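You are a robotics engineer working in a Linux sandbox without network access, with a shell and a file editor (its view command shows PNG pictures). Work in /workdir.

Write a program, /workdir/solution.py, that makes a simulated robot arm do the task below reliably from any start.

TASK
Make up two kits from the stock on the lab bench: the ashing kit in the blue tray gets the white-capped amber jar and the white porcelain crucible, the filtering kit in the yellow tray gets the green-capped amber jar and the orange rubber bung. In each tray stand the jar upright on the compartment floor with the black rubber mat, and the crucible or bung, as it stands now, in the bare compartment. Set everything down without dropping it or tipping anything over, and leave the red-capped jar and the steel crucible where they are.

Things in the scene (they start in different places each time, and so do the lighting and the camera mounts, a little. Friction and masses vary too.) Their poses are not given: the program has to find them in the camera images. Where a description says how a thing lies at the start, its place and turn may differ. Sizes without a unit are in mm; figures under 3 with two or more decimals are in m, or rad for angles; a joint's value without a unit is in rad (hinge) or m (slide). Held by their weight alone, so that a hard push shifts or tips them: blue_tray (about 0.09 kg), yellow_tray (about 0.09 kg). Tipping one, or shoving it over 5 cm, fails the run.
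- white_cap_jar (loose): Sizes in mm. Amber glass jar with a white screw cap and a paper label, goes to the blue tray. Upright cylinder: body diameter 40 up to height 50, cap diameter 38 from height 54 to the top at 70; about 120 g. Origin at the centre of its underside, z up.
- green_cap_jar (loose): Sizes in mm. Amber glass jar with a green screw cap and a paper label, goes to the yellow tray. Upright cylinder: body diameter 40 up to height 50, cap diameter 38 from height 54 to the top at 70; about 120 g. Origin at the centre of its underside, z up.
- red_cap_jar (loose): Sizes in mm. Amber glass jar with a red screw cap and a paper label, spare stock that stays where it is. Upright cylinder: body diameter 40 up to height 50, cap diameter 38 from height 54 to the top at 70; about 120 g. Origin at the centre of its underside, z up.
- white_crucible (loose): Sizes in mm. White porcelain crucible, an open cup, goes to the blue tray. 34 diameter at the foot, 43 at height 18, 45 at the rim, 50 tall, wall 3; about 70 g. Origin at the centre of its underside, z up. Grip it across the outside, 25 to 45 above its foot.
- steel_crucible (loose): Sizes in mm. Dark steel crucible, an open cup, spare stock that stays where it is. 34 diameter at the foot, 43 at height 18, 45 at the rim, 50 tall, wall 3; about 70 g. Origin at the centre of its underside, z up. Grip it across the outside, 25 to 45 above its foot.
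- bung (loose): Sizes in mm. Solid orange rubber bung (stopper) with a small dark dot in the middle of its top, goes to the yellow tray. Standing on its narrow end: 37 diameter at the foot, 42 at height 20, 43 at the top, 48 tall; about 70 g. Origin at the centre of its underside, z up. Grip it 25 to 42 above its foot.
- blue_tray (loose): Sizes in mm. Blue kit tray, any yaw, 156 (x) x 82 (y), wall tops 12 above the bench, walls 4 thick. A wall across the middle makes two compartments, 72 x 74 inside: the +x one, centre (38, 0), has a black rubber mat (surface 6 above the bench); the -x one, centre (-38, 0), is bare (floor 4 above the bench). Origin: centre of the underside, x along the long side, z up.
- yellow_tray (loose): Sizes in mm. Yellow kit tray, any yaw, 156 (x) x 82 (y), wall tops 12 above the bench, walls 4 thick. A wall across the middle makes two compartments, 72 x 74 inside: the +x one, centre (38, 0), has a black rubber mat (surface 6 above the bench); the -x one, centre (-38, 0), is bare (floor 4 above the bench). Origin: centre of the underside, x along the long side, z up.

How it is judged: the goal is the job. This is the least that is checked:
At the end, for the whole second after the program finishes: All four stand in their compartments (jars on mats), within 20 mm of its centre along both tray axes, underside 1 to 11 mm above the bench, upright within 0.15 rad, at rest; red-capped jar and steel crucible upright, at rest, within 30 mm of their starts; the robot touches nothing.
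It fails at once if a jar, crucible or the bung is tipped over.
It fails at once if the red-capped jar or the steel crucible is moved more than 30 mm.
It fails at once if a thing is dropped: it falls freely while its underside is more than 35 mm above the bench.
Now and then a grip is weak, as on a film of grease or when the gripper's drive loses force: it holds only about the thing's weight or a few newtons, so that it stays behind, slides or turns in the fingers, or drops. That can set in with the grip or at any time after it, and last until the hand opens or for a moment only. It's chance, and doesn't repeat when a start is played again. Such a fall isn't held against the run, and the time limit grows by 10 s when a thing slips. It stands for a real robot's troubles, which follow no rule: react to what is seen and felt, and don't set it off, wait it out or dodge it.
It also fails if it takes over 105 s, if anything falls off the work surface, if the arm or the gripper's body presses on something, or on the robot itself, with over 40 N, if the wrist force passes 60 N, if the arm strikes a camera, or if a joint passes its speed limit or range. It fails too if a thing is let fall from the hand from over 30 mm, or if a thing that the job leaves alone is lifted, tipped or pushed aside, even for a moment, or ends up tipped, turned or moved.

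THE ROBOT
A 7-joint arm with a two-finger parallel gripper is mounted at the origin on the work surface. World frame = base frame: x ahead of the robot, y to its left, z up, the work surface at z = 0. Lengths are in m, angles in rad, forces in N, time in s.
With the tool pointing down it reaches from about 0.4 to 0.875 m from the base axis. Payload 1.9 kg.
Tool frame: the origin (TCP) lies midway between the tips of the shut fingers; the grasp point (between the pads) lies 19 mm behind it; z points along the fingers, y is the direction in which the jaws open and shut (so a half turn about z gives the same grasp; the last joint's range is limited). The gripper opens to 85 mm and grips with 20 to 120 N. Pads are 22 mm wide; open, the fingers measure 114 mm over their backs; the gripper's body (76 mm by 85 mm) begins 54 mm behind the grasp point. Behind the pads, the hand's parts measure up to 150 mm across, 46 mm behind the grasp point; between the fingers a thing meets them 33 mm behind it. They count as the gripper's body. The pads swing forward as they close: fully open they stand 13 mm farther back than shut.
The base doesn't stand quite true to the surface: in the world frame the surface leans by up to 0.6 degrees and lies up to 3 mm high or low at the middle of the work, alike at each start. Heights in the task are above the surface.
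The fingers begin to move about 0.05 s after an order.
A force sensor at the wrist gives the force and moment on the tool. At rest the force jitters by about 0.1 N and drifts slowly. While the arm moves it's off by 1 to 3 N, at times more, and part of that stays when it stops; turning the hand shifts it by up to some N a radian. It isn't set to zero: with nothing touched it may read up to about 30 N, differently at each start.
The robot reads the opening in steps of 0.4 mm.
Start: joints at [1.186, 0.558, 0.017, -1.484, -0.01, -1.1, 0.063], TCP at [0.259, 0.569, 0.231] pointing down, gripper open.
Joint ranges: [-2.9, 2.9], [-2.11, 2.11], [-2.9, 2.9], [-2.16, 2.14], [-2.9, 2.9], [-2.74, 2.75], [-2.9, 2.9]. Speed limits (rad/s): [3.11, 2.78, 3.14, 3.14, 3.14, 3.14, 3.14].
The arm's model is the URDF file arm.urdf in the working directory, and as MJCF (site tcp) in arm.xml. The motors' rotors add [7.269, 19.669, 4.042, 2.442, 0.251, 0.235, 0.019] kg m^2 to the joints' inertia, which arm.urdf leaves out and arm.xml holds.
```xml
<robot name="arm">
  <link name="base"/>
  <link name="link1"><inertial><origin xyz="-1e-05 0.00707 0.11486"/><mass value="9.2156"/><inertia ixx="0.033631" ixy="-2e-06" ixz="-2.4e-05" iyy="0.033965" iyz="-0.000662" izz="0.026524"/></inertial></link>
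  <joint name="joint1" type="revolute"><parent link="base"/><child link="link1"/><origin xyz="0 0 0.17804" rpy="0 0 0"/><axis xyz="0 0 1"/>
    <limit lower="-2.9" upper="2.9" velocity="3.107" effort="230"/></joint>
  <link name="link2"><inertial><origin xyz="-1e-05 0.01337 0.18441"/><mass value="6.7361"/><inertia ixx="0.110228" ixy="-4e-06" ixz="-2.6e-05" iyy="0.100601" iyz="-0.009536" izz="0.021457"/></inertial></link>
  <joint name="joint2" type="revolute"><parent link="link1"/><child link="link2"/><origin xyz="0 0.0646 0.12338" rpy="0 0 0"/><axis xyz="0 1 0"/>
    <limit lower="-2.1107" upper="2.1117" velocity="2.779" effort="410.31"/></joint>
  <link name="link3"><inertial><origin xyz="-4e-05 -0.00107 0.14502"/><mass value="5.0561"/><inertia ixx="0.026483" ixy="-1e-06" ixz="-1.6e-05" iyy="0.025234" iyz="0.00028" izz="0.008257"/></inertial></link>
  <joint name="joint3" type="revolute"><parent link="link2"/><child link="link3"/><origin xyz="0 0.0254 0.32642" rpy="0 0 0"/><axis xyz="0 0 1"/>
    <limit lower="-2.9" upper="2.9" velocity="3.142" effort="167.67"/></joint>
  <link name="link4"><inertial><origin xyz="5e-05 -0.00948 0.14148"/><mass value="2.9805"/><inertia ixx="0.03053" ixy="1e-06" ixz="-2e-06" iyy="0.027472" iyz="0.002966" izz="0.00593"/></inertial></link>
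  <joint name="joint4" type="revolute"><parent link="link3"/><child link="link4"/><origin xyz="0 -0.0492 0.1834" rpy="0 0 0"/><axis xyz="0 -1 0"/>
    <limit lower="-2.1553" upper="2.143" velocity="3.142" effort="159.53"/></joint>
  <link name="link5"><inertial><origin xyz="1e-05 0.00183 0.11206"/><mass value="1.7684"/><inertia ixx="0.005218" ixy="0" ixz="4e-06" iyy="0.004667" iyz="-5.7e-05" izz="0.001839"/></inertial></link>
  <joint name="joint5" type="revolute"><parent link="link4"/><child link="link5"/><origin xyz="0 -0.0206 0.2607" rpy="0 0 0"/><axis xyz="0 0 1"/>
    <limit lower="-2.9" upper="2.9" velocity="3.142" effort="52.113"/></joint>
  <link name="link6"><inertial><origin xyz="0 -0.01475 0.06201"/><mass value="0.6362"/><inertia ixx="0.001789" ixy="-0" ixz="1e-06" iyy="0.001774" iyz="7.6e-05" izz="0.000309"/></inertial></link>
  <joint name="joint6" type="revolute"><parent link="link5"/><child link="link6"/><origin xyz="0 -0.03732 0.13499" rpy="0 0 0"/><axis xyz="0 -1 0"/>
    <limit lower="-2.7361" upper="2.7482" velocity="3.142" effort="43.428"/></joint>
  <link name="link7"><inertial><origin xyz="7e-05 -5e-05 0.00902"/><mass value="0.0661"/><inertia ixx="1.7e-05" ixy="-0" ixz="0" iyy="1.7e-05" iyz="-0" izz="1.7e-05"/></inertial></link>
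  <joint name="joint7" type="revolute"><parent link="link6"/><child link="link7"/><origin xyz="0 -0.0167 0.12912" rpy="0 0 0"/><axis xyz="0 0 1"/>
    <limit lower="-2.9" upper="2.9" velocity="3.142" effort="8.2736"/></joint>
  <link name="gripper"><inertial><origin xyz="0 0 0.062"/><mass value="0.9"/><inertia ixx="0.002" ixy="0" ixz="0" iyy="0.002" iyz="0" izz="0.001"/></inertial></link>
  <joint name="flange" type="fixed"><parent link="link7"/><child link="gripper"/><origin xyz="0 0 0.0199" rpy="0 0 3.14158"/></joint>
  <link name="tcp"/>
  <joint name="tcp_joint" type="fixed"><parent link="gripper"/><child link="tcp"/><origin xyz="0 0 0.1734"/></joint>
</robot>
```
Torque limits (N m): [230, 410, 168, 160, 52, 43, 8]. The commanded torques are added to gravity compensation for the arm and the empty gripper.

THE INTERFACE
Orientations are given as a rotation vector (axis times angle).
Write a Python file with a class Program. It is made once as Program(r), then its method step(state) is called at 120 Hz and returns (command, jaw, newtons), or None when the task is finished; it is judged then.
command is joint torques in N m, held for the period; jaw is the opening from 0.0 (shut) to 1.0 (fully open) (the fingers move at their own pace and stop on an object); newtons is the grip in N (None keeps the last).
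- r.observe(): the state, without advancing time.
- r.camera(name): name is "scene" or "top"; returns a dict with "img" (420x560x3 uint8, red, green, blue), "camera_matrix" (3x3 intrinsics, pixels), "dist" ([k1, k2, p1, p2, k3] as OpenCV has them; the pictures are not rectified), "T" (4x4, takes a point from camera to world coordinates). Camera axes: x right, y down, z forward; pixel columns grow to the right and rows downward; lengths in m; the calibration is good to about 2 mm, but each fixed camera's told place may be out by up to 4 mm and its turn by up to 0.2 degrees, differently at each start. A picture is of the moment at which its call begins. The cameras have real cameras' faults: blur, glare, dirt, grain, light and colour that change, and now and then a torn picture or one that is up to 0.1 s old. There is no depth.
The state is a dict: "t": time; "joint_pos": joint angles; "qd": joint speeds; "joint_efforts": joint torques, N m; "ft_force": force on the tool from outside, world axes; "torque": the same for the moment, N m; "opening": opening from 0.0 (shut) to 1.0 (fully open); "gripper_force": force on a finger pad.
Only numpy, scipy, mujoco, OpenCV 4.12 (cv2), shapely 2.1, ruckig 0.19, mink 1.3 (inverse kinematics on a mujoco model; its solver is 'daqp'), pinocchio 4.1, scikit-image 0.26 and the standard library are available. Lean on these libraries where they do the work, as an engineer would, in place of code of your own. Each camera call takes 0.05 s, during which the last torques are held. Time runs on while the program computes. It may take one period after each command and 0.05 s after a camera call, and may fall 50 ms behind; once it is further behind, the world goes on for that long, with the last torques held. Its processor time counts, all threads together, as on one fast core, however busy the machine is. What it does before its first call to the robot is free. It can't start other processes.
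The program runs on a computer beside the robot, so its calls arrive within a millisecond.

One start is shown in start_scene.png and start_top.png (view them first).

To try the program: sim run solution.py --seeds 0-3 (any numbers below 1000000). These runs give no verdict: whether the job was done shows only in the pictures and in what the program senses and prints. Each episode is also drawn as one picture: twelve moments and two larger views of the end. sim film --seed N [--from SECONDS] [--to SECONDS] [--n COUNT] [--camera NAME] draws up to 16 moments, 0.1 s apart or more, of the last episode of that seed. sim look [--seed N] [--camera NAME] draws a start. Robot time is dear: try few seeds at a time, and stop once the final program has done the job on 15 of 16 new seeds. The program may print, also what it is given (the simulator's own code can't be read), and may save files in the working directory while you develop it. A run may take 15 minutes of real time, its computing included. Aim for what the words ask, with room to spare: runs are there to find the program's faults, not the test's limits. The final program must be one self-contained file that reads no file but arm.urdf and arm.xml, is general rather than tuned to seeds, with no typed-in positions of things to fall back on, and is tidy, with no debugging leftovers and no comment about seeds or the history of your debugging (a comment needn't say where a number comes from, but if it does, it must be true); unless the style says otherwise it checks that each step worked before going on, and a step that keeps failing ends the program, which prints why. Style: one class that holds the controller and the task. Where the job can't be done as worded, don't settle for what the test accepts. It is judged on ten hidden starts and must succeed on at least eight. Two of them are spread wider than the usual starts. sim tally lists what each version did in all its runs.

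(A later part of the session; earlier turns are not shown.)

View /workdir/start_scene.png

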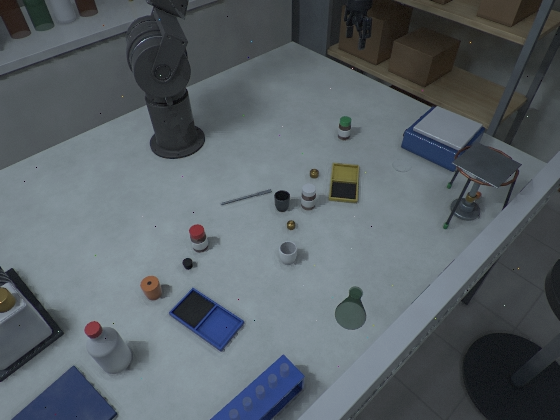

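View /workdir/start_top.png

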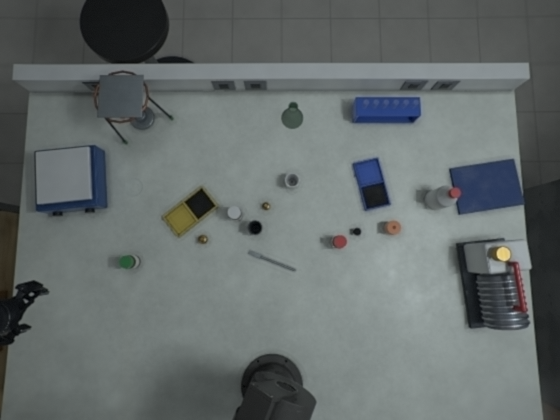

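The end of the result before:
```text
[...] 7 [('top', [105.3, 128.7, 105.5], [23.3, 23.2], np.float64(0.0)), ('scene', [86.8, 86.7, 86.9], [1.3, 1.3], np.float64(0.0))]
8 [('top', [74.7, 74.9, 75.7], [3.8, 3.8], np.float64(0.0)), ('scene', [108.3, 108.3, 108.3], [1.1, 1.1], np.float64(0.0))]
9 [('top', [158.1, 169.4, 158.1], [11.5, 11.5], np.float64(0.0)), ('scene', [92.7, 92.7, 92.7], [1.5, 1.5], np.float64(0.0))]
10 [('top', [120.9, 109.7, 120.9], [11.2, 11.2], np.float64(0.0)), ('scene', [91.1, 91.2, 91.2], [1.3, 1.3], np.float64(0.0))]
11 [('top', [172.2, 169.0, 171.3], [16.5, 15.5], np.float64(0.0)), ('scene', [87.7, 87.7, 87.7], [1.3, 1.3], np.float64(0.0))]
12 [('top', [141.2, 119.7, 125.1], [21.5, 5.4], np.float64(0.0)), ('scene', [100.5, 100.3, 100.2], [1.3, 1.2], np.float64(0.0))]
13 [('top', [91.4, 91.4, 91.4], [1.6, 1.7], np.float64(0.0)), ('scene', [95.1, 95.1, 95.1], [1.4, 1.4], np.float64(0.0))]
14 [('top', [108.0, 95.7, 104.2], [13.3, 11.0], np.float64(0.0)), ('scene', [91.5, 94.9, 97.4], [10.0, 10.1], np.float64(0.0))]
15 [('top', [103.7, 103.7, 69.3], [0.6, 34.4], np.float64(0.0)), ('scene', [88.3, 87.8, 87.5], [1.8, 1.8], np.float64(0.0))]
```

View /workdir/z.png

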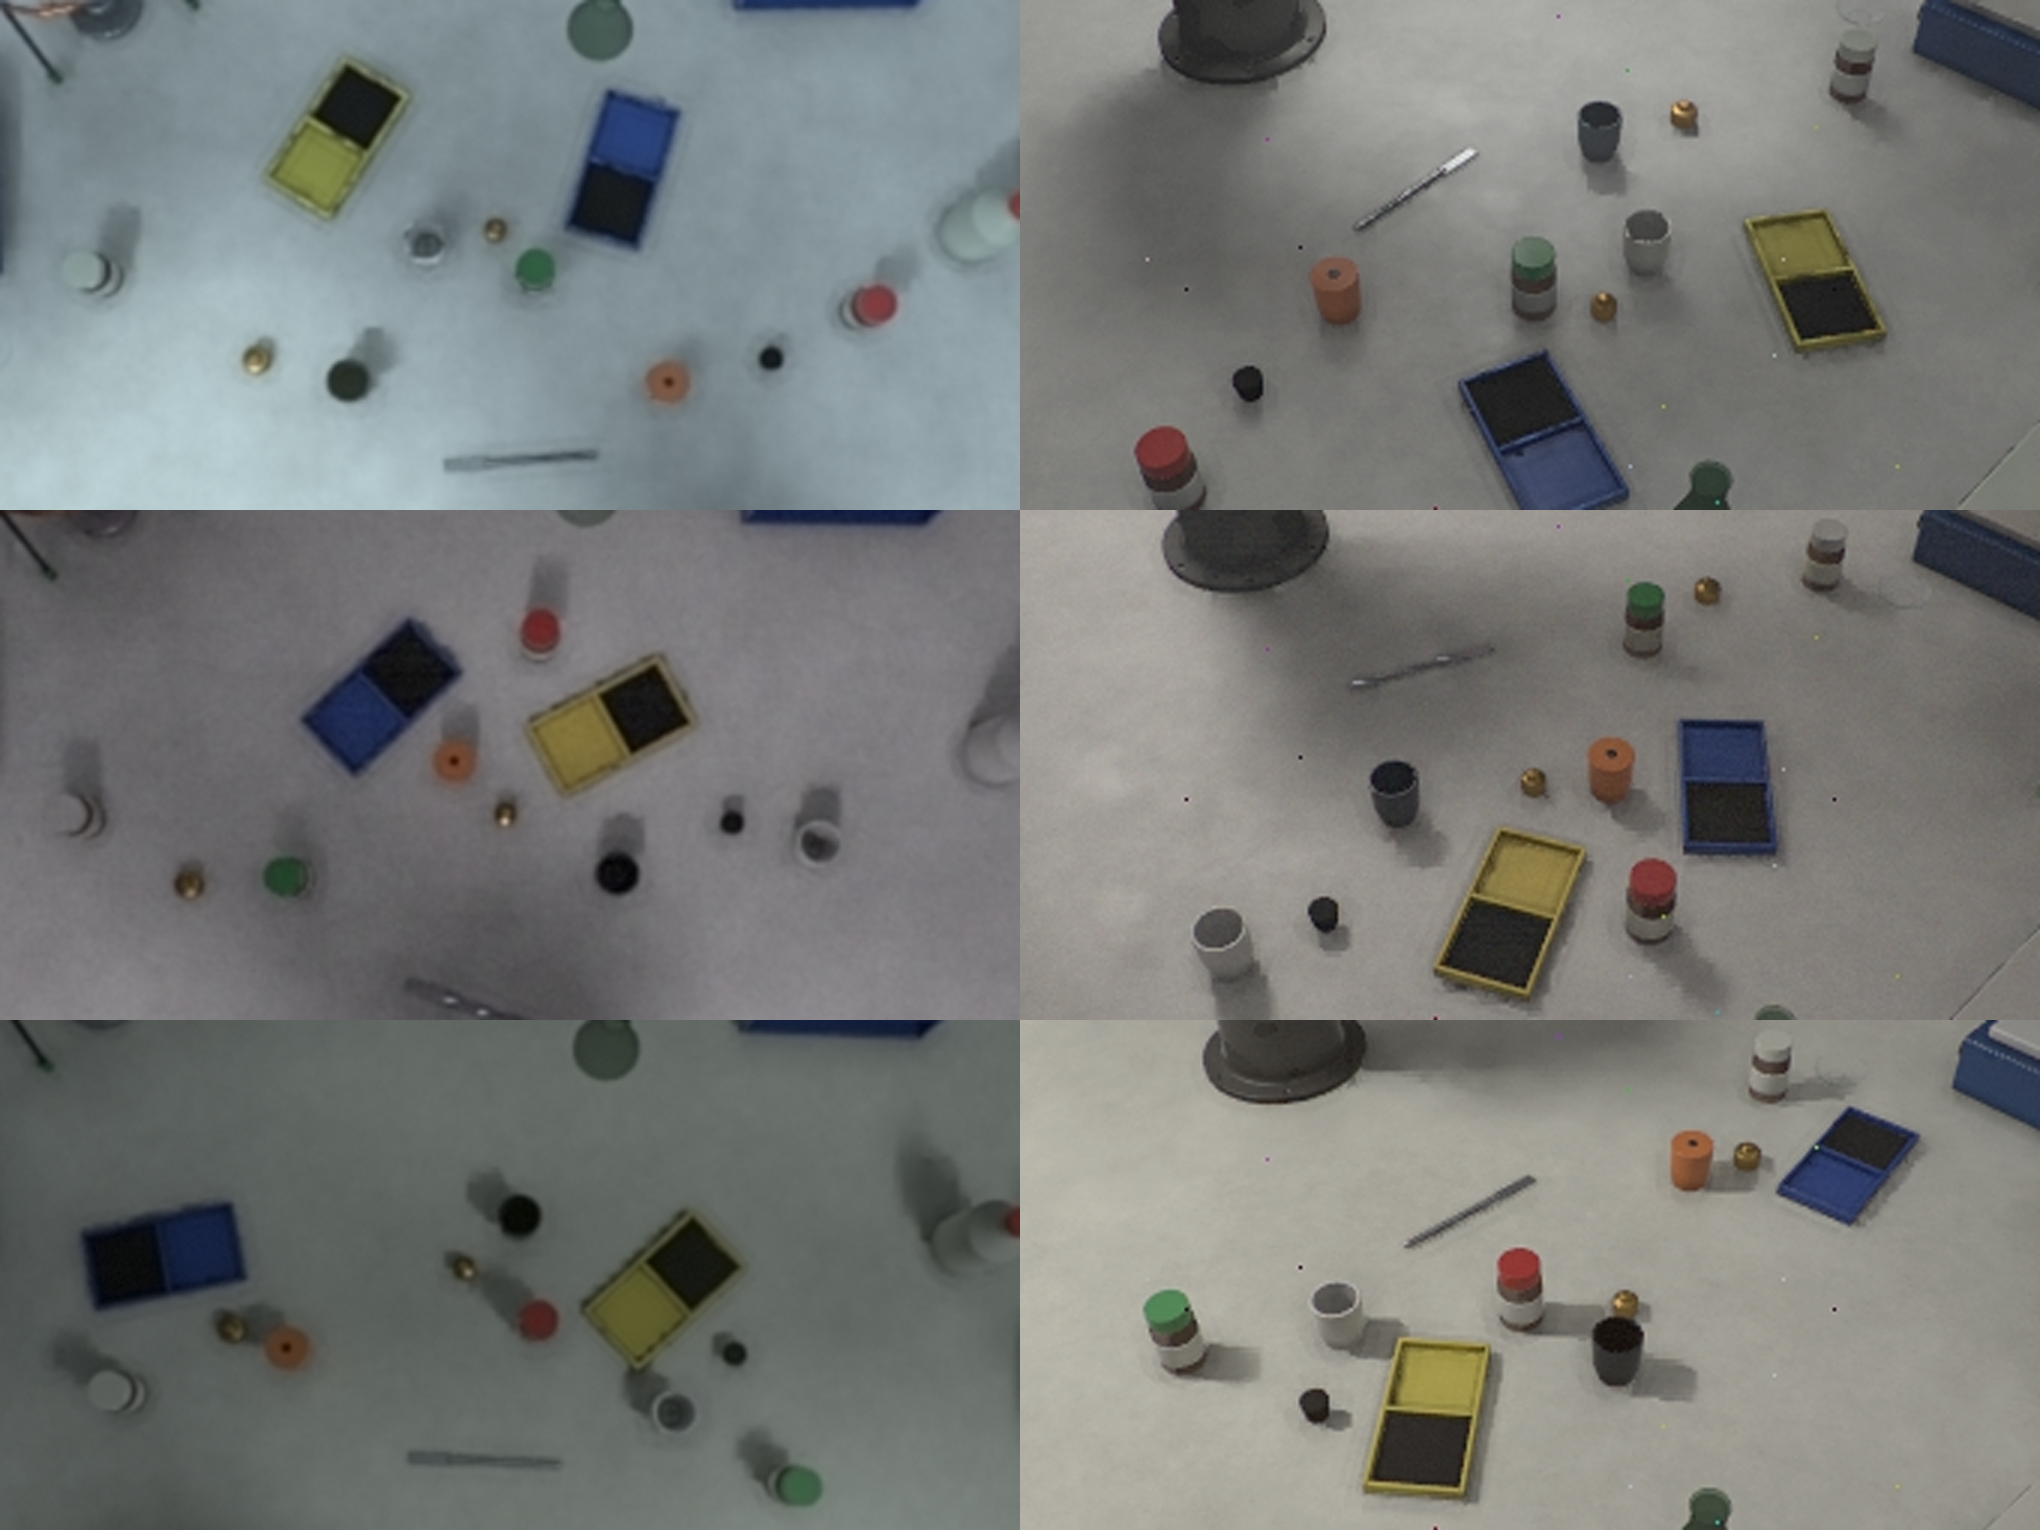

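```bash
cd /workdir; cat > vis.py <<'E'
import numpy as np, cv2
from scipy import ndimage
from scipy.spatial.transform import Rotation
AMBER=(.55,.38,.32); PAPER=(.95,.95,.93)
def _jar(side,top):
    return [(0,20,8,20,AMBER,None),(8,20,33,20,PAPER,None),(33,20,50,20,AMBER,None),(50,20,54,17,AMBER,None),(54,19,70,19,side,top)]
def _cup(side,rim,hollow):
    return [(0,17,18,21.5,side,None),(18,21.5,50,22.5,side,rim),(50,19,50,19,hollow,None)]
SHAPES={'white_cap_jar':_jar((.9,.9,.9),(1.1,1.1,1.1)),
'green_cap_jar':_jar((.3,.65,.35),(.4,.85,.45)),
'red_cap_jar':_jar((.95,.3,.3),(1.15,.38,.38)),
'white_crucible':_cup((.9,.9,.9),(1.2,1.2,1.2),(.65,.65,.65)),
'steel_crucible':_cup((.3,.3,.3),(.3,.3,.3),(.15,.15,.15)),
'bung':[(0,18.5,20,21,(1.,.52,.3),None),(20,21,48,21.5,(1.,.52,.3),(1.25,.68,.42)),(48,5,48,5,(.4,.3,.25),None)]}
TRAYS={'blue_tray':(.25,.4,.85),'yellow_tray':(1.1,1.,.42)}
MAT=(.22,.22,.22)
MIX=np.array([[.577,.577,.577],[1.2,-1.2,0],[.7,.7,-1.4]],np.float32)
A=np.linspace(0,2*np.pi,24,endpoint=False); CIRCLE=np.c_[np.cos(A),np.sin(A),0*A]
def view(frames,blur):
    ims=[f['img'].astype(np.float32) for f in frames]
    im=np.median([i*(110/i.mean()) for i in ims],axis=0).astype(np.float32)
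    med=cv2.medianBlur(im,3)
    K=frames[0]['camera_matrix']
    m=cv2.initUndistortRectifyMap(K,frames[0]['dist'],None,K,im.shape[1::-1],cv2.CV_32FC1)
    im=cv2.remap(im,*m,cv2.INTER_CUBIC,borderMode=cv2.BORDER_REPLICATE)
    bg=cv2.medianBlur(np.clip(im*.8,0,255).astype(np.uint8),61).astype(np.float32)/.8
    bg=cv2.GaussianBlur(bg,(0,0),4)
    ratio=np.clip(im/np.maximum(bg,20),0,1.6)
    T=frames[0]['T']
    return dict(ratio=ratio,feat=cv2.GaussianBlur((ratio-1)@MIX.T,(0,0),.5),P=K@np.linalg.inv(T)[:3],eye=T[:3,3],blur=blur)
def project(v,p):
    h=p@v['P'][:,:3].T+v['P'][:,3]
    return h[...,:2]/h[...,2:]
def layers(name,pos,yaw=0):
    out=[]
    if name in TRAYS:
        c=np.array(TRAYS[name])
        def rect(x,a,b,z): return np.array([[x+i*a,j*b,z] for i in(-1,1) for j in(-1,1)],float)
        out=[(np.r_[rect(0,78,41,0),rect(0,78,41,12)],c*.7),(rect(0,78,41,12),c),(rect(38,36,37,9),MAT),(rect(-38,36,37,9),c*.95)]
    else:
        for z0,r0,z1,r1,side,top in SHAPES[name]:
            up=CIRCLE*r1+[0,0,z1]
            out.append((np.r_[CIRCLE*r0+[0,0,z0],up],side))
            if top: out.append((up,top))
    R=Rotation.from_euler('z',yaw).as_matrix()
    return [(p@R.T/1000+pos,c) for p,c in out]
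def match(v,lay,offs,ctx=(),dbg=False):
    S=4
    pix=[project(v,p) for p,_ in lay]; al=np.vstack(pix)
    lo=np.floor(al.min(0)).astype(int)-4; size=np.ceil(al.max(0)).astype(int)+5-lo
    t=np.ones((size[1]*S,size[0]*S,3),np.float32); m=np.zeros(t.shape[:2],np.uint8)
    for k,(p,c) in enumerate(list(ctx)+lay):
        h=cv2.convexHull(np.round(((project(v,p)-lo+.5)*S-.5)*16).astype(np.int32))
        cv2.fillConvexPoly(t,h,tuple(map(float,c)),shift=4)
        if k>=len(ctx): cv2.fillConvexPoly(m,h,255,shift=4)
    t=cv2.GaussianBlur(cv2.resize(t,tuple(size),interpolation=cv2.INTER_AREA),(0,0),v['blur'])
    raw=t
    m=cv2.resize(m,tuple(size),interpolation=cv2.INTER_AREA).astype(np.float32)/255
    m=np.minimum(cv2.GaussianBlur(m,(0,0),1.5)*5,1)
    t=(t-1)@MIX.T
    n=m.sum()
    t[...,0]-=(t[...,0]*m).sum()/n
    mid=np.vstack([p for p,_ in lay]).mean(0)
    sh=project(v,mid+offs)-project(v,mid)
    s0=np.floor(sh.min(0)).astype(int)-2; s1=np.ceil(sh.max(0)).astype(int)+2
    w=size+s1-s0
    crop=cv2.getRectSubPix(v['feat'],tuple(map(int,w)),tuple(map(float,lo+s0+(w-1)/2)))
    it=cv2.matchTemplate(crop,t*m[...,None],cv2.TM_CCORR)
    ii=cv2.matchTemplate((crop**2).sum(2),m,cv2.TM_CCORR)-cv2.matchTemplate(crop[...,0].copy(),m,cv2.TM_CCORR)**2/n
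    tt=((t**2).sum(2)*m).sum()
    ii=np.maximum(ii,1e-6)
    sc=it/np.sqrt(ii*tt)*np.sqrt(2*np.sqrt(ii*tt)/(ii+tt))
    if dbg: return raw,v['ratio'][lo[1]:lo[1]+size[1],lo[0]:lo[0]+size[0]]
    return ndimage.map_coordinates(sc,(sh-s0).T[::-1],order=3,mode='nearest')
def grid(r,step):
    a=np.arange(-r,r+step/2,step); return np.stack(np.meshgrid(a,a,[0.],indexing='ij'),-1).reshape(-1,3),len(a)
def search(vs,name):
    res=[]
    if name in TRAYS:
        offs,n=grid(.2,.005)
        for y in(-.35,0,.35):
            for yaw in np.arange(0,6.28,.2):
                c=np.array([.6,y,0]); s=match(vs[0],layers(name,c,yaw),offs); res.append((s.max(),c+offs[s.argmax()],yaw))
    else:
        offs,n=grid(.066,.003)
        for x in np.arange(.32,.85,.12):
            for y in np.arange(-.54,.55,.12):
                c=np.array([x,y,0]); l=layers(name,c)
                s=sum(ndimage.maximum_filter(match(v,l,offs).reshape(n,n),3) for v in vs).ravel()/2
                res.append((s.max(),c+offs[s.argmax()],0))
    res.sort(key=lambda r:-r[0])
    b=res[0]; sec=max(r[0] for r in res if np.linalg.norm(r[1]-b[1])>.04)
    return b,sec
def refine(v,name,pos,yaw):
    offs,n=grid(.012,.0005); res=[]
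    for a in (yaw+np.arange(-.16,.17,.02) if name in TRAYS else [0]):
        s=match(v,layers(name,pos,a),offs); res.append((s.max(),pos+offs[s.argmax()],a))
    return max(res,key=lambda r:r[0])
if __name__=='__main__':
    import pickle,time
    np.set_printoptions(precision=1,suppress=True,linewidth=200)
    rows=[];allr={}
    for s in range(16):
        d=pickle.load(open(f'data/s{s}.pkl','rb')); t0=time.process_time()
        vs=[view(d['top'],1.),view(d['scene'],.7)]
        row=[]; print('seed',s)
        for name in list(SHAPES)+list(TRAYS):
            b,sec=search(vs,name); r=[refine(v,name,b[1],b[2]) for v in vs]; allr[s,name]=r
            print(f'  {name:15s} {b[0]:.2f} 2nd {sec:.2f} | {r[0][0]:.2f} {r[1][0]:.2f}',r[0][1][:2]*1000,(r[1][1]-r[0][1])[:2]*1000,round(r[1][2]-r[0][2],2))
            if name in SHAPES:
              for v,q in zip(vs,r):
                for im in match(v,layers(name,q[1]),np.zeros((1,3)),dbg=True): row.append(cv2.resize(im,(80,100),interpolation=cv2.INTER_CUBIC))
        rows.append(np.hstack(row)); print(time.process_time()-t0)
    pickle.dump(allr,open('allr.pkl','wb'))
    cv2.imwrite('z.png',np.clip(np.vstack(rows)[...,::-1]*160,0,255))
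E
OMP_NUM_THREADS=1 python vis.py
```

View /workdir/z.png

```text
seed 0
  white_cap_jar   0.70 2nd 0.63 | 0.68 0.83 [ 524.5 -285.5] [-12.5   0. ] 0
  green_cap_jar   0.68 2nd 0.56 | 0.70 0.78 [495.5 -47.5] [-13.    6.5] 0
  red_cap_jar     0.82 2nd 0.73 | 0.85 0.83 [ 368.  -359.5] [  8. -10.] 0
  white_crucible  0.74 2nd 0.68 | 0.83 0.73 [442.5 149. ] [-11.   6.] 0
  steel_crucible  0.89 2nd 0.61 | 0.94 0.89 [442.5 149.5] [-9.5  3.5] 0
  bung            0.89 2nd 0.65 | 0.90 0.91 [ 368.5 -367. ] [-12.5   1. ] 0
  blue_tray       0.66 2nd 0.47 | 0.68 0.70 [555.  75.] [-9.   3.5] -0.02
  yellow_tray     0.94 2nd 0.65 | 0.94 0.79 [ 581.5 -125. ] [-11.   3.] 0.0
7.191170711
seed 1
  white_cap_jar   0.81 2nd 0.63 | 0.84 0.82 [528.  418.5] [ 0.5 -3. ] 0
  green_cap_jar   0.74 2nd 0.50 | 0.89 0.63 [520. -31.] [ 2. -5.] 0
  red_cap_jar     0.85 2nd 0.66 | 0.90 0.84 [ 477. -367.] [ 1.  -5.5] 0
  white_crucible  0.81 2nd 0.72 | 0.82 0.80 [551.   78.5] [ 3.5 -6. ] 0
  steel_crucible  0.92 2nd 0.72 | 0.95 0.92 [413.5 155.5] [ 5. -7.] 0
  bung            0.86 2nd 0.66 | 0.90 0.84 [ 405. -160.] [ 4. -6.] 0
  blue_tray       0.95 2nd 0.52 | 0.97 0.80 [ 631.5 -126. ] [ 2.  -5.5] 0.0
  yellow_tray     0.93 2nd 0.66 | 0.95 0.91 [672.5 174.5] [ 2.  -5.5] 0.0
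8.065205753
seed 2
  white_cap_jar   0.75 2nd 0.62 | 0.76 0.87 [ 471.  -390.5] [-10.5   4. ] 0
  green_cap_jar   0.78 2nd 0.55 | 0.85 0.74 [642.5  40. ] [-8.  6.] 0
  red_cap_jar     0.81 2nd 0.75 | 0.84 0.81 [ 520.5 -201.5] [11.5 -7.5] 0
  white_crucible  0.79 2nd 0.67 | 0.84 0.75 [505.5  69. ] [-5.  3.] 0
  steel_crucible  0.89 2nd 0.65 | 0.92 0.87 [402.  191.5] [-4.5  2.5] 0
  bung            0.89 2nd 0.70 | 0.89 0.90 [ 523.5 -205. ] [-7.5  4.5] 0
  blue_tray       0.91 2nd 0.50 | 0.94 0.80 [632.  185.5] [-7.5  4. ] 0.0
  yellow_tray     0.93 2nd 0.65 | 0.95 0.82 [ 646.5 -276. ] [-8.5  5.5] 0.0
8.045749247
seed 3
  white_cap_jar   0.80 2nd 0.63 | 0.77 0.80 [659.5 -94.5] [-4.5  6.5] 0
  green_cap_jar   0.79 2nd 0.53 | 0.79 0.79 [375. 445.] [-2.   1.5] 0
  red_cap_jar     0.87 2nd 0.71 | 0.87 0.85 [ 455.5 -126. ] [-2.5  4.5] 0
  white_crucible  0.69 2nd 0.65 | 0.78 0.62 [451.  25.] [-1.  2.] 0
  steel_crucible  0.92 2nd 0.50 | 0.94 0.91 [450.5  24.5] [0.5 1.5] 0
  bung            0.87 2nd 0.70 | 0.84 0.91 [495.  199.5] [-1.5 -0.5] 0
  blue_tray       0.92 2nd 0.49 | 0.96 0.82 [ 606. -234.] [-3.  5.] 0.0
  yellow_tray     0.92 2nd 0.66 | 0.92 0.91 [596.5 190. ] [-2.5  2.5] 0.0
8.065476528000001
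seed 4
  white_cap_jar   0.75 2nd 0.62 | 0.74 0.82 [ 391.  -306.5] [-5.   2.5] 0
  green_cap_jar   0.83 2nd 0.54 | 0.88 0.80 [447. 114.] [-8.5  6. ] 0
  red_cap_jar     0.81 2nd 0.74 | 0.85 0.76 [ 462. -222.] [-5.5  2.5] 0
  white_crucible  0.74 2nd 0.68 | 0.81 0.70 [535. 206.] [-0.5  5.5] 0
  steel_crucible  0.89 2nd 0.60 | 0.96 0.83 [665.  32.] [-3.5  4. ] 0
  bung            0.86 2nd 0.68 | 0.86 0.87 [384.5 335. ] [-4.  3.] 0
  blue_tray       0.95 2nd 0.51 | 0.96 0.86 [660.5 137. ] [-5.   5.5] -0.02
  yellow_tray     0.92 2nd 0.65 | 0.93 0.86 [ 567.5 -138. ] [-4.5  5. ] 0.0
8.935815606000006
seed 5
  white_cap_jar   0.77 2nd 0.56 | 0.74 0.80 [511. 116.] [-4.   1.5] 0
  green_cap_jar   0.79 2nd 0.53 | 0.80 0.79 [425.  297.5] [-3.5  1. ] 0
  red_cap_jar     0.83 2nd 0.78 | 0.87 0.83 [ 419.5 -143.5] [-3.   1.5] 0
  white_crucible  0.80 2nd 0.69 | 0.87 0.75 [531.5 -81.5] [ 0. -3.] 0
  steel_crucible  0.90 2nd 0.63 | 0.90 0.91 [462.5 366. ] [-0.5 -2.5] 0
  bung            0.89 2nd 0.63 | 0.89 0.88 [ 454. -364.] [-1.  0.] 0
  blue_tray       0.93 2nd 0.58 | 0.97 0.80 [ 670. -243.] [-2.  3.] 0.0
  yellow_tray     0.84 2nd 0.58 | 0.84 0.82 [564. 282.] [-2.5  0. ] -0.02
8.959124631000002
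seed 6
  white_cap_jar   0.83 2nd 0.60 | 0.84 0.81 [487. 416.] [-1.5  7. ] 0
  green_cap_jar   0.85 2nd 0.51 | 0.90 0.82 [428.  198.5] [0.5 3.5] 0
  red_cap_jar     0.86 2nd 0.78 | 0.89 0.83 [678.5 -48. ] [-2.  4.] 0
  white_crucible  0.77 2nd 0.72 | 0.82 0.76 [ 464. -325.] [2.5 2.5] 0
  steel_crucible  0.93 2nd 0.68 | 0.96 0.90 [ 436. -126.] [1. 2.] 0
  bung            0.90 2nd 0.65 | 0.91 0.89 [545.5  36.5] [-1.  3.] 0
  blue_tray       0.91 2nd 0.48 | 0.96 0.93 [618.  114.5] [0. 4.] 0.0
  yellow_tray     0.95 2nd 0.66 | 0.95 0.84 [ 590.  -123.5] [-2.   4.5] 0.02
8.495415794000003
seed 7
  white_cap_jar   0.80 2nd 0.63 | 0.84 0.80 [712. -31.] [-4.5  6. ] 0
  green_cap_jar   0.83 2nd 0.50 | 0.85 0.82 [ 471.5 -325. ] [-4.   4.5] 0
  red_cap_jar     0.88 2nd 0.72 | 0.88 0.87 [ 432.  -185.5] [-3.5  5.5] 0
  white_crucible  0.74 2nd 0.68 | 0.81 0.68 [581.5   9. ] [1.5 5. ] 0
  steel_crucible  0.93 2nd 0.53 | 0.94 0.94 [431. 385.] [2.5 4.5] 0
  bung            0.87 2nd 0.66 | 0.86 0.91 [411.5 106. ] [-0.5  4.5] 0
  blue_tray       0.94 2nd 0.52 | 0.95 0.83 [ 640.5 -220.5] [-3.  5.] 0.0
  yellow_tray     0.90 2nd 0.63 | 0.91 0.90 [653.5 142. ] [-1.   5.5] 0.02
8.414265558999993
seed 8
  white_cap_jar   0.73 2nd 0.65 | 0.66 0.81 [407.5 360.5] [ 7.5 -0.5] 0
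  green_cap_jar   0.77 2nd 0.55 | 0.78 0.77 [ 334. -308.] [3.5 0. ] 0
  red_cap_jar     0.87 2nd 0.66 | 0.87 0.86 [490.5 -50.5] [3. 0.] 0
  white_crucible  0.81 2nd 0.72 | 0.87 0.76 [ 402. -189.] [5.5 0.5] 0
  steel_crucible  0.93 2nd 0.62 | 0.95 0.91 [596. -30.] [ 3.5 -0.5] 0
  bung            0.90 2nd 0.70 | 0.90 0.89 [457.5 196. ] [ 6.  -3.5] 0
  blue_tray       0.95 2nd 0.49 | 0.97 0.94 [552. 333.] [ 4.5 -4.5] 0.0
  yellow_tray     0.92 2nd 0.66 | 0.93 0.84 [ 532.5 -184. ] [1.5 2.5] 0.0
8.511717935000007
seed 9
  white_cap_jar   0.74 2nd 0.54 | 0.72 0.85 [ 442.5 -426. ] [-11.   2.] 0
  green_cap_jar   0.69 2nd 0.55 | 0.81 0.62 [481. 156.] [-11.    6.5] 0
  red_cap_jar     0.81 2nd 0.81 | 0.85 0.82 [434.5  22.5] [-11.5   5. ] 0
  white_crucible  0.69 2nd 0.66 | 0.83 0.64 [541.5 -10.5] [-8.5  0. ] 0
  steel_crucible  0.89 2nd 0.59 | 0.93 0.89 [496.5 365.5] [-8.5  3. ] 0
  bung            0.86 2nd 0.59 | 0.89 0.87 [ 514.5 -151.5] [-9.5  3. ] 0
  blue_tray       0.93 2nd 0.60 | 0.96 0.69 [ 697. -141.] [-11.   5.] 0.0
  yellow_tray     0.91 2nd 0.63 | 0.92 0.76 [567. 238.] [-9.  4.] 0.0
8.496526582000001
seed 10
  white_cap_jar   0.80 2nd 0.60 | 0.77 0.85 [528.  -72.5] [0.5 5. ] 0
  green_cap_jar   0.77 2nd 0.52 | 0.89 0.69 [605.5 -18.5] [-0.5  7.5] 0
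  red_cap_jar     0.86 2nd 0.75 | 0.87 0.84 [ 431.5 -357. ] [-1.  5.] 0
  white_crucible  0.77 2nd 0.71 | 0.77 0.82 [ 496.5 -173.5] [1.5 4.5] 0
  steel_crucible  0.92 2nd 0.67 | 0.95 0.90 [456.5 190. ] [2.  3.5] 0
  bung            0.86 2nd 0.64 | 0.88 0.84 [495.5 470. ] [0.5 3.5] 0
  blue_tray       0.93 2nd 0.55 | 0.97 0.93 [580. 263.] [0.5 5.5] 0.0
  yellow_tray     0.93 2nd 0.64 | 0.95 0.78 [ 693. -160.] [0.5 6.5] 0.0
8.515829725000003
seed 11
  white_cap_jar   0.73 2nd 0.63 | 0.64 0.81 [590. -20.] [0. 3.] 0
  green_cap_jar   0.73 2nd 0.51 | 0.82 0.65 [ 436.  -413.5] [-2.5 -0.5] 0
  red_cap_jar     0.77 2nd 0.72 | 0.75 0.79 [650.5  21.5] [-3.  0.] 0
  white_crucible  0.81 2nd 0.69 | 0.85 0.80 [ 481. -225.] [ 1.5 -0.5] 0
  steel_crucible  0.93 2nd 0.61 | 0.93 0.95 [402.  168.5] [ 0.5 -3. ] 0
  bung            0.89 2nd 0.62 | 0.87 0.92 [342.  273.5] [ 1.  -3.5] 0
  blue_tray       0.91 2nd 0.49 | 0.96 0.94 [481.5  87.5] [-1. -1.] 0.02
  yellow_tray     0.93 2nd 0.64 | 0.93 0.83 [ 671. -175.] [-2.5  0.5] -0.02
8.47608446000001
seed 12
  white_cap_jar   0.74 2nd 0.63 | 0.78 0.74 [589.  -79.5] [ 1. -1.] 0
  green_cap_jar   0.67 2nd 0.48 | 0.60 0.80 [ 407.5 -395.5] [ 1. -4.] 0
  red_cap_jar     0.78 2nd 0.69 | 0.86 0.71 [663.  16.] [ 1. -2.] 0
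  white_crucible  0.69 2nd 0.60 | 0.77 0.63 [446.  405.5] [ 7.  -7.5] 0
  steel_crucible  0.94 2nd 0.54 | 0.95 0.96 [446. 406.] [ 7.5 -9. ] 0
  bung            0.88 2nd 0.68 | 0.88 0.89 [ 520. -125.] [ 2.5 -1.5] 0
  blue_tray       0.92 2nd 0.52 | 0.95 0.90 [ 667. -129.] [ 2. -2.] -0.02
  yellow_tray     0.91 2nd 0.64 | 0.92 0.88 [675.5 142. ] [ 2.  -3.5] -0.04
8.723052425000006
seed 13
  white_cap_jar   0.82 2nd 0.57 | 0.83 0.83 [537. 281.] [-6.5  0.5] 0
  green_cap_jar   0.66 2nd 0.54 | 0.61 0.71 [588.5 416.5] [-3.5  1. ] 0
  red_cap_jar     0.88 2nd 0.79 | 0.89 0.86 [468.5 -49.5] [-5.5  1.5] 0
  white_crucible  0.79 2nd 0.73 | 0.86 0.78 [669.  -16.5] [-5.5 -2. ] 0
  steel_crucible  0.94 2nd 0.65 | 0.97 0.94 [ 401.  -410.5] [-4.   1.5] 0
  bung            0.87 2nd 0.68 | 0.89 0.87 [ 457. -169.] [-5.  1.] 0
  blue_tray       0.95 2nd 0.53 | 0.96 0.91 [ 545. -277.] [-6.5  2.5] 0.0
  yellow_tray     0.94 2nd 0.65 | 0.95 0.89 [701.5 148.5] [-6.5  0.5] 0.0
9.066633465999999
seed 14
  white_cap_jar   0.80 2nd 0.60 | 0.79 0.82 [554.5   2. ] [-3.5  2. ] 0
  green_cap_jar   0.67 2nd 0.53 | 0.71 0.65 [ 514.  -458.5] [-2.5 -0.5] 0
  red_cap_jar     0.87 2nd 0.76 | 0.86 0.92 [ 404.5 -157.5] [-1.5  1. ] 0
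  white_crucible  0.78 2nd 0.67 | 0.86 0.72 [508.5  97.5] [-1.5  2. ] 0
  steel_crucible  0.95 2nd 0.53 | 0.95 0.98 [446.5 329. ] [1.5 0. ] 0
  bung            0.86 2nd 0.71 | 0.80 0.93 [699.5 -78.5] [-2.5  1.5] 0
  blue_tray       0.89 2nd 0.54 | 0.91 0.92 [ 550.  -295.5] [-1.5  1. ] 0.0
  yellow_tray     0.94 2nd 0.65 | 0.94 0.96 [613. 211.] [-1.5  2. ] 0.02
9.038619218999997
seed 15
  white_cap_jar   0.63 2nd 0.60 | 0.78 0.52 [535.5 158.5] [ 0.  -0.5] 0
  green_cap_jar   0.83 2nd 0.51 | 0.84 0.83 [424.5 -36.5] [-0.5 -0.5] 0
  red_cap_jar     0.84 2nd 0.73 | 0.81 0.89 [677.5  -7.5] [-0.5  0. ] 0
  white_crucible  0.70 2nd 0.68 | 0.81 0.66 [ 389. -398.] [-1.5 -1.5] 0
  steel_crucible  0.96 2nd 0.58 | 0.95 0.98 [464. 359.] [ 3.5 -2. ] 0
  bung            0.86 2nd 0.65 | 0.83 0.90 [ 408. -218.] [ 0.5 -0.5] 0
  blue_tray       0.94 2nd 0.52 | 0.96 0.93 [515.5 275. ] [ 1.  -0.5] -0.02
  yellow_tray     0.92 2nd 0.66 | 0.94 0.93 [ 605. -107.] [-1.5  0.5] 0.0
9.205847964
[ WARN:0@137.181] global loadsave.cpp:1063 imwrite_ Unsupported depth image for selected encoder is fallbacked to CV_8U.
```

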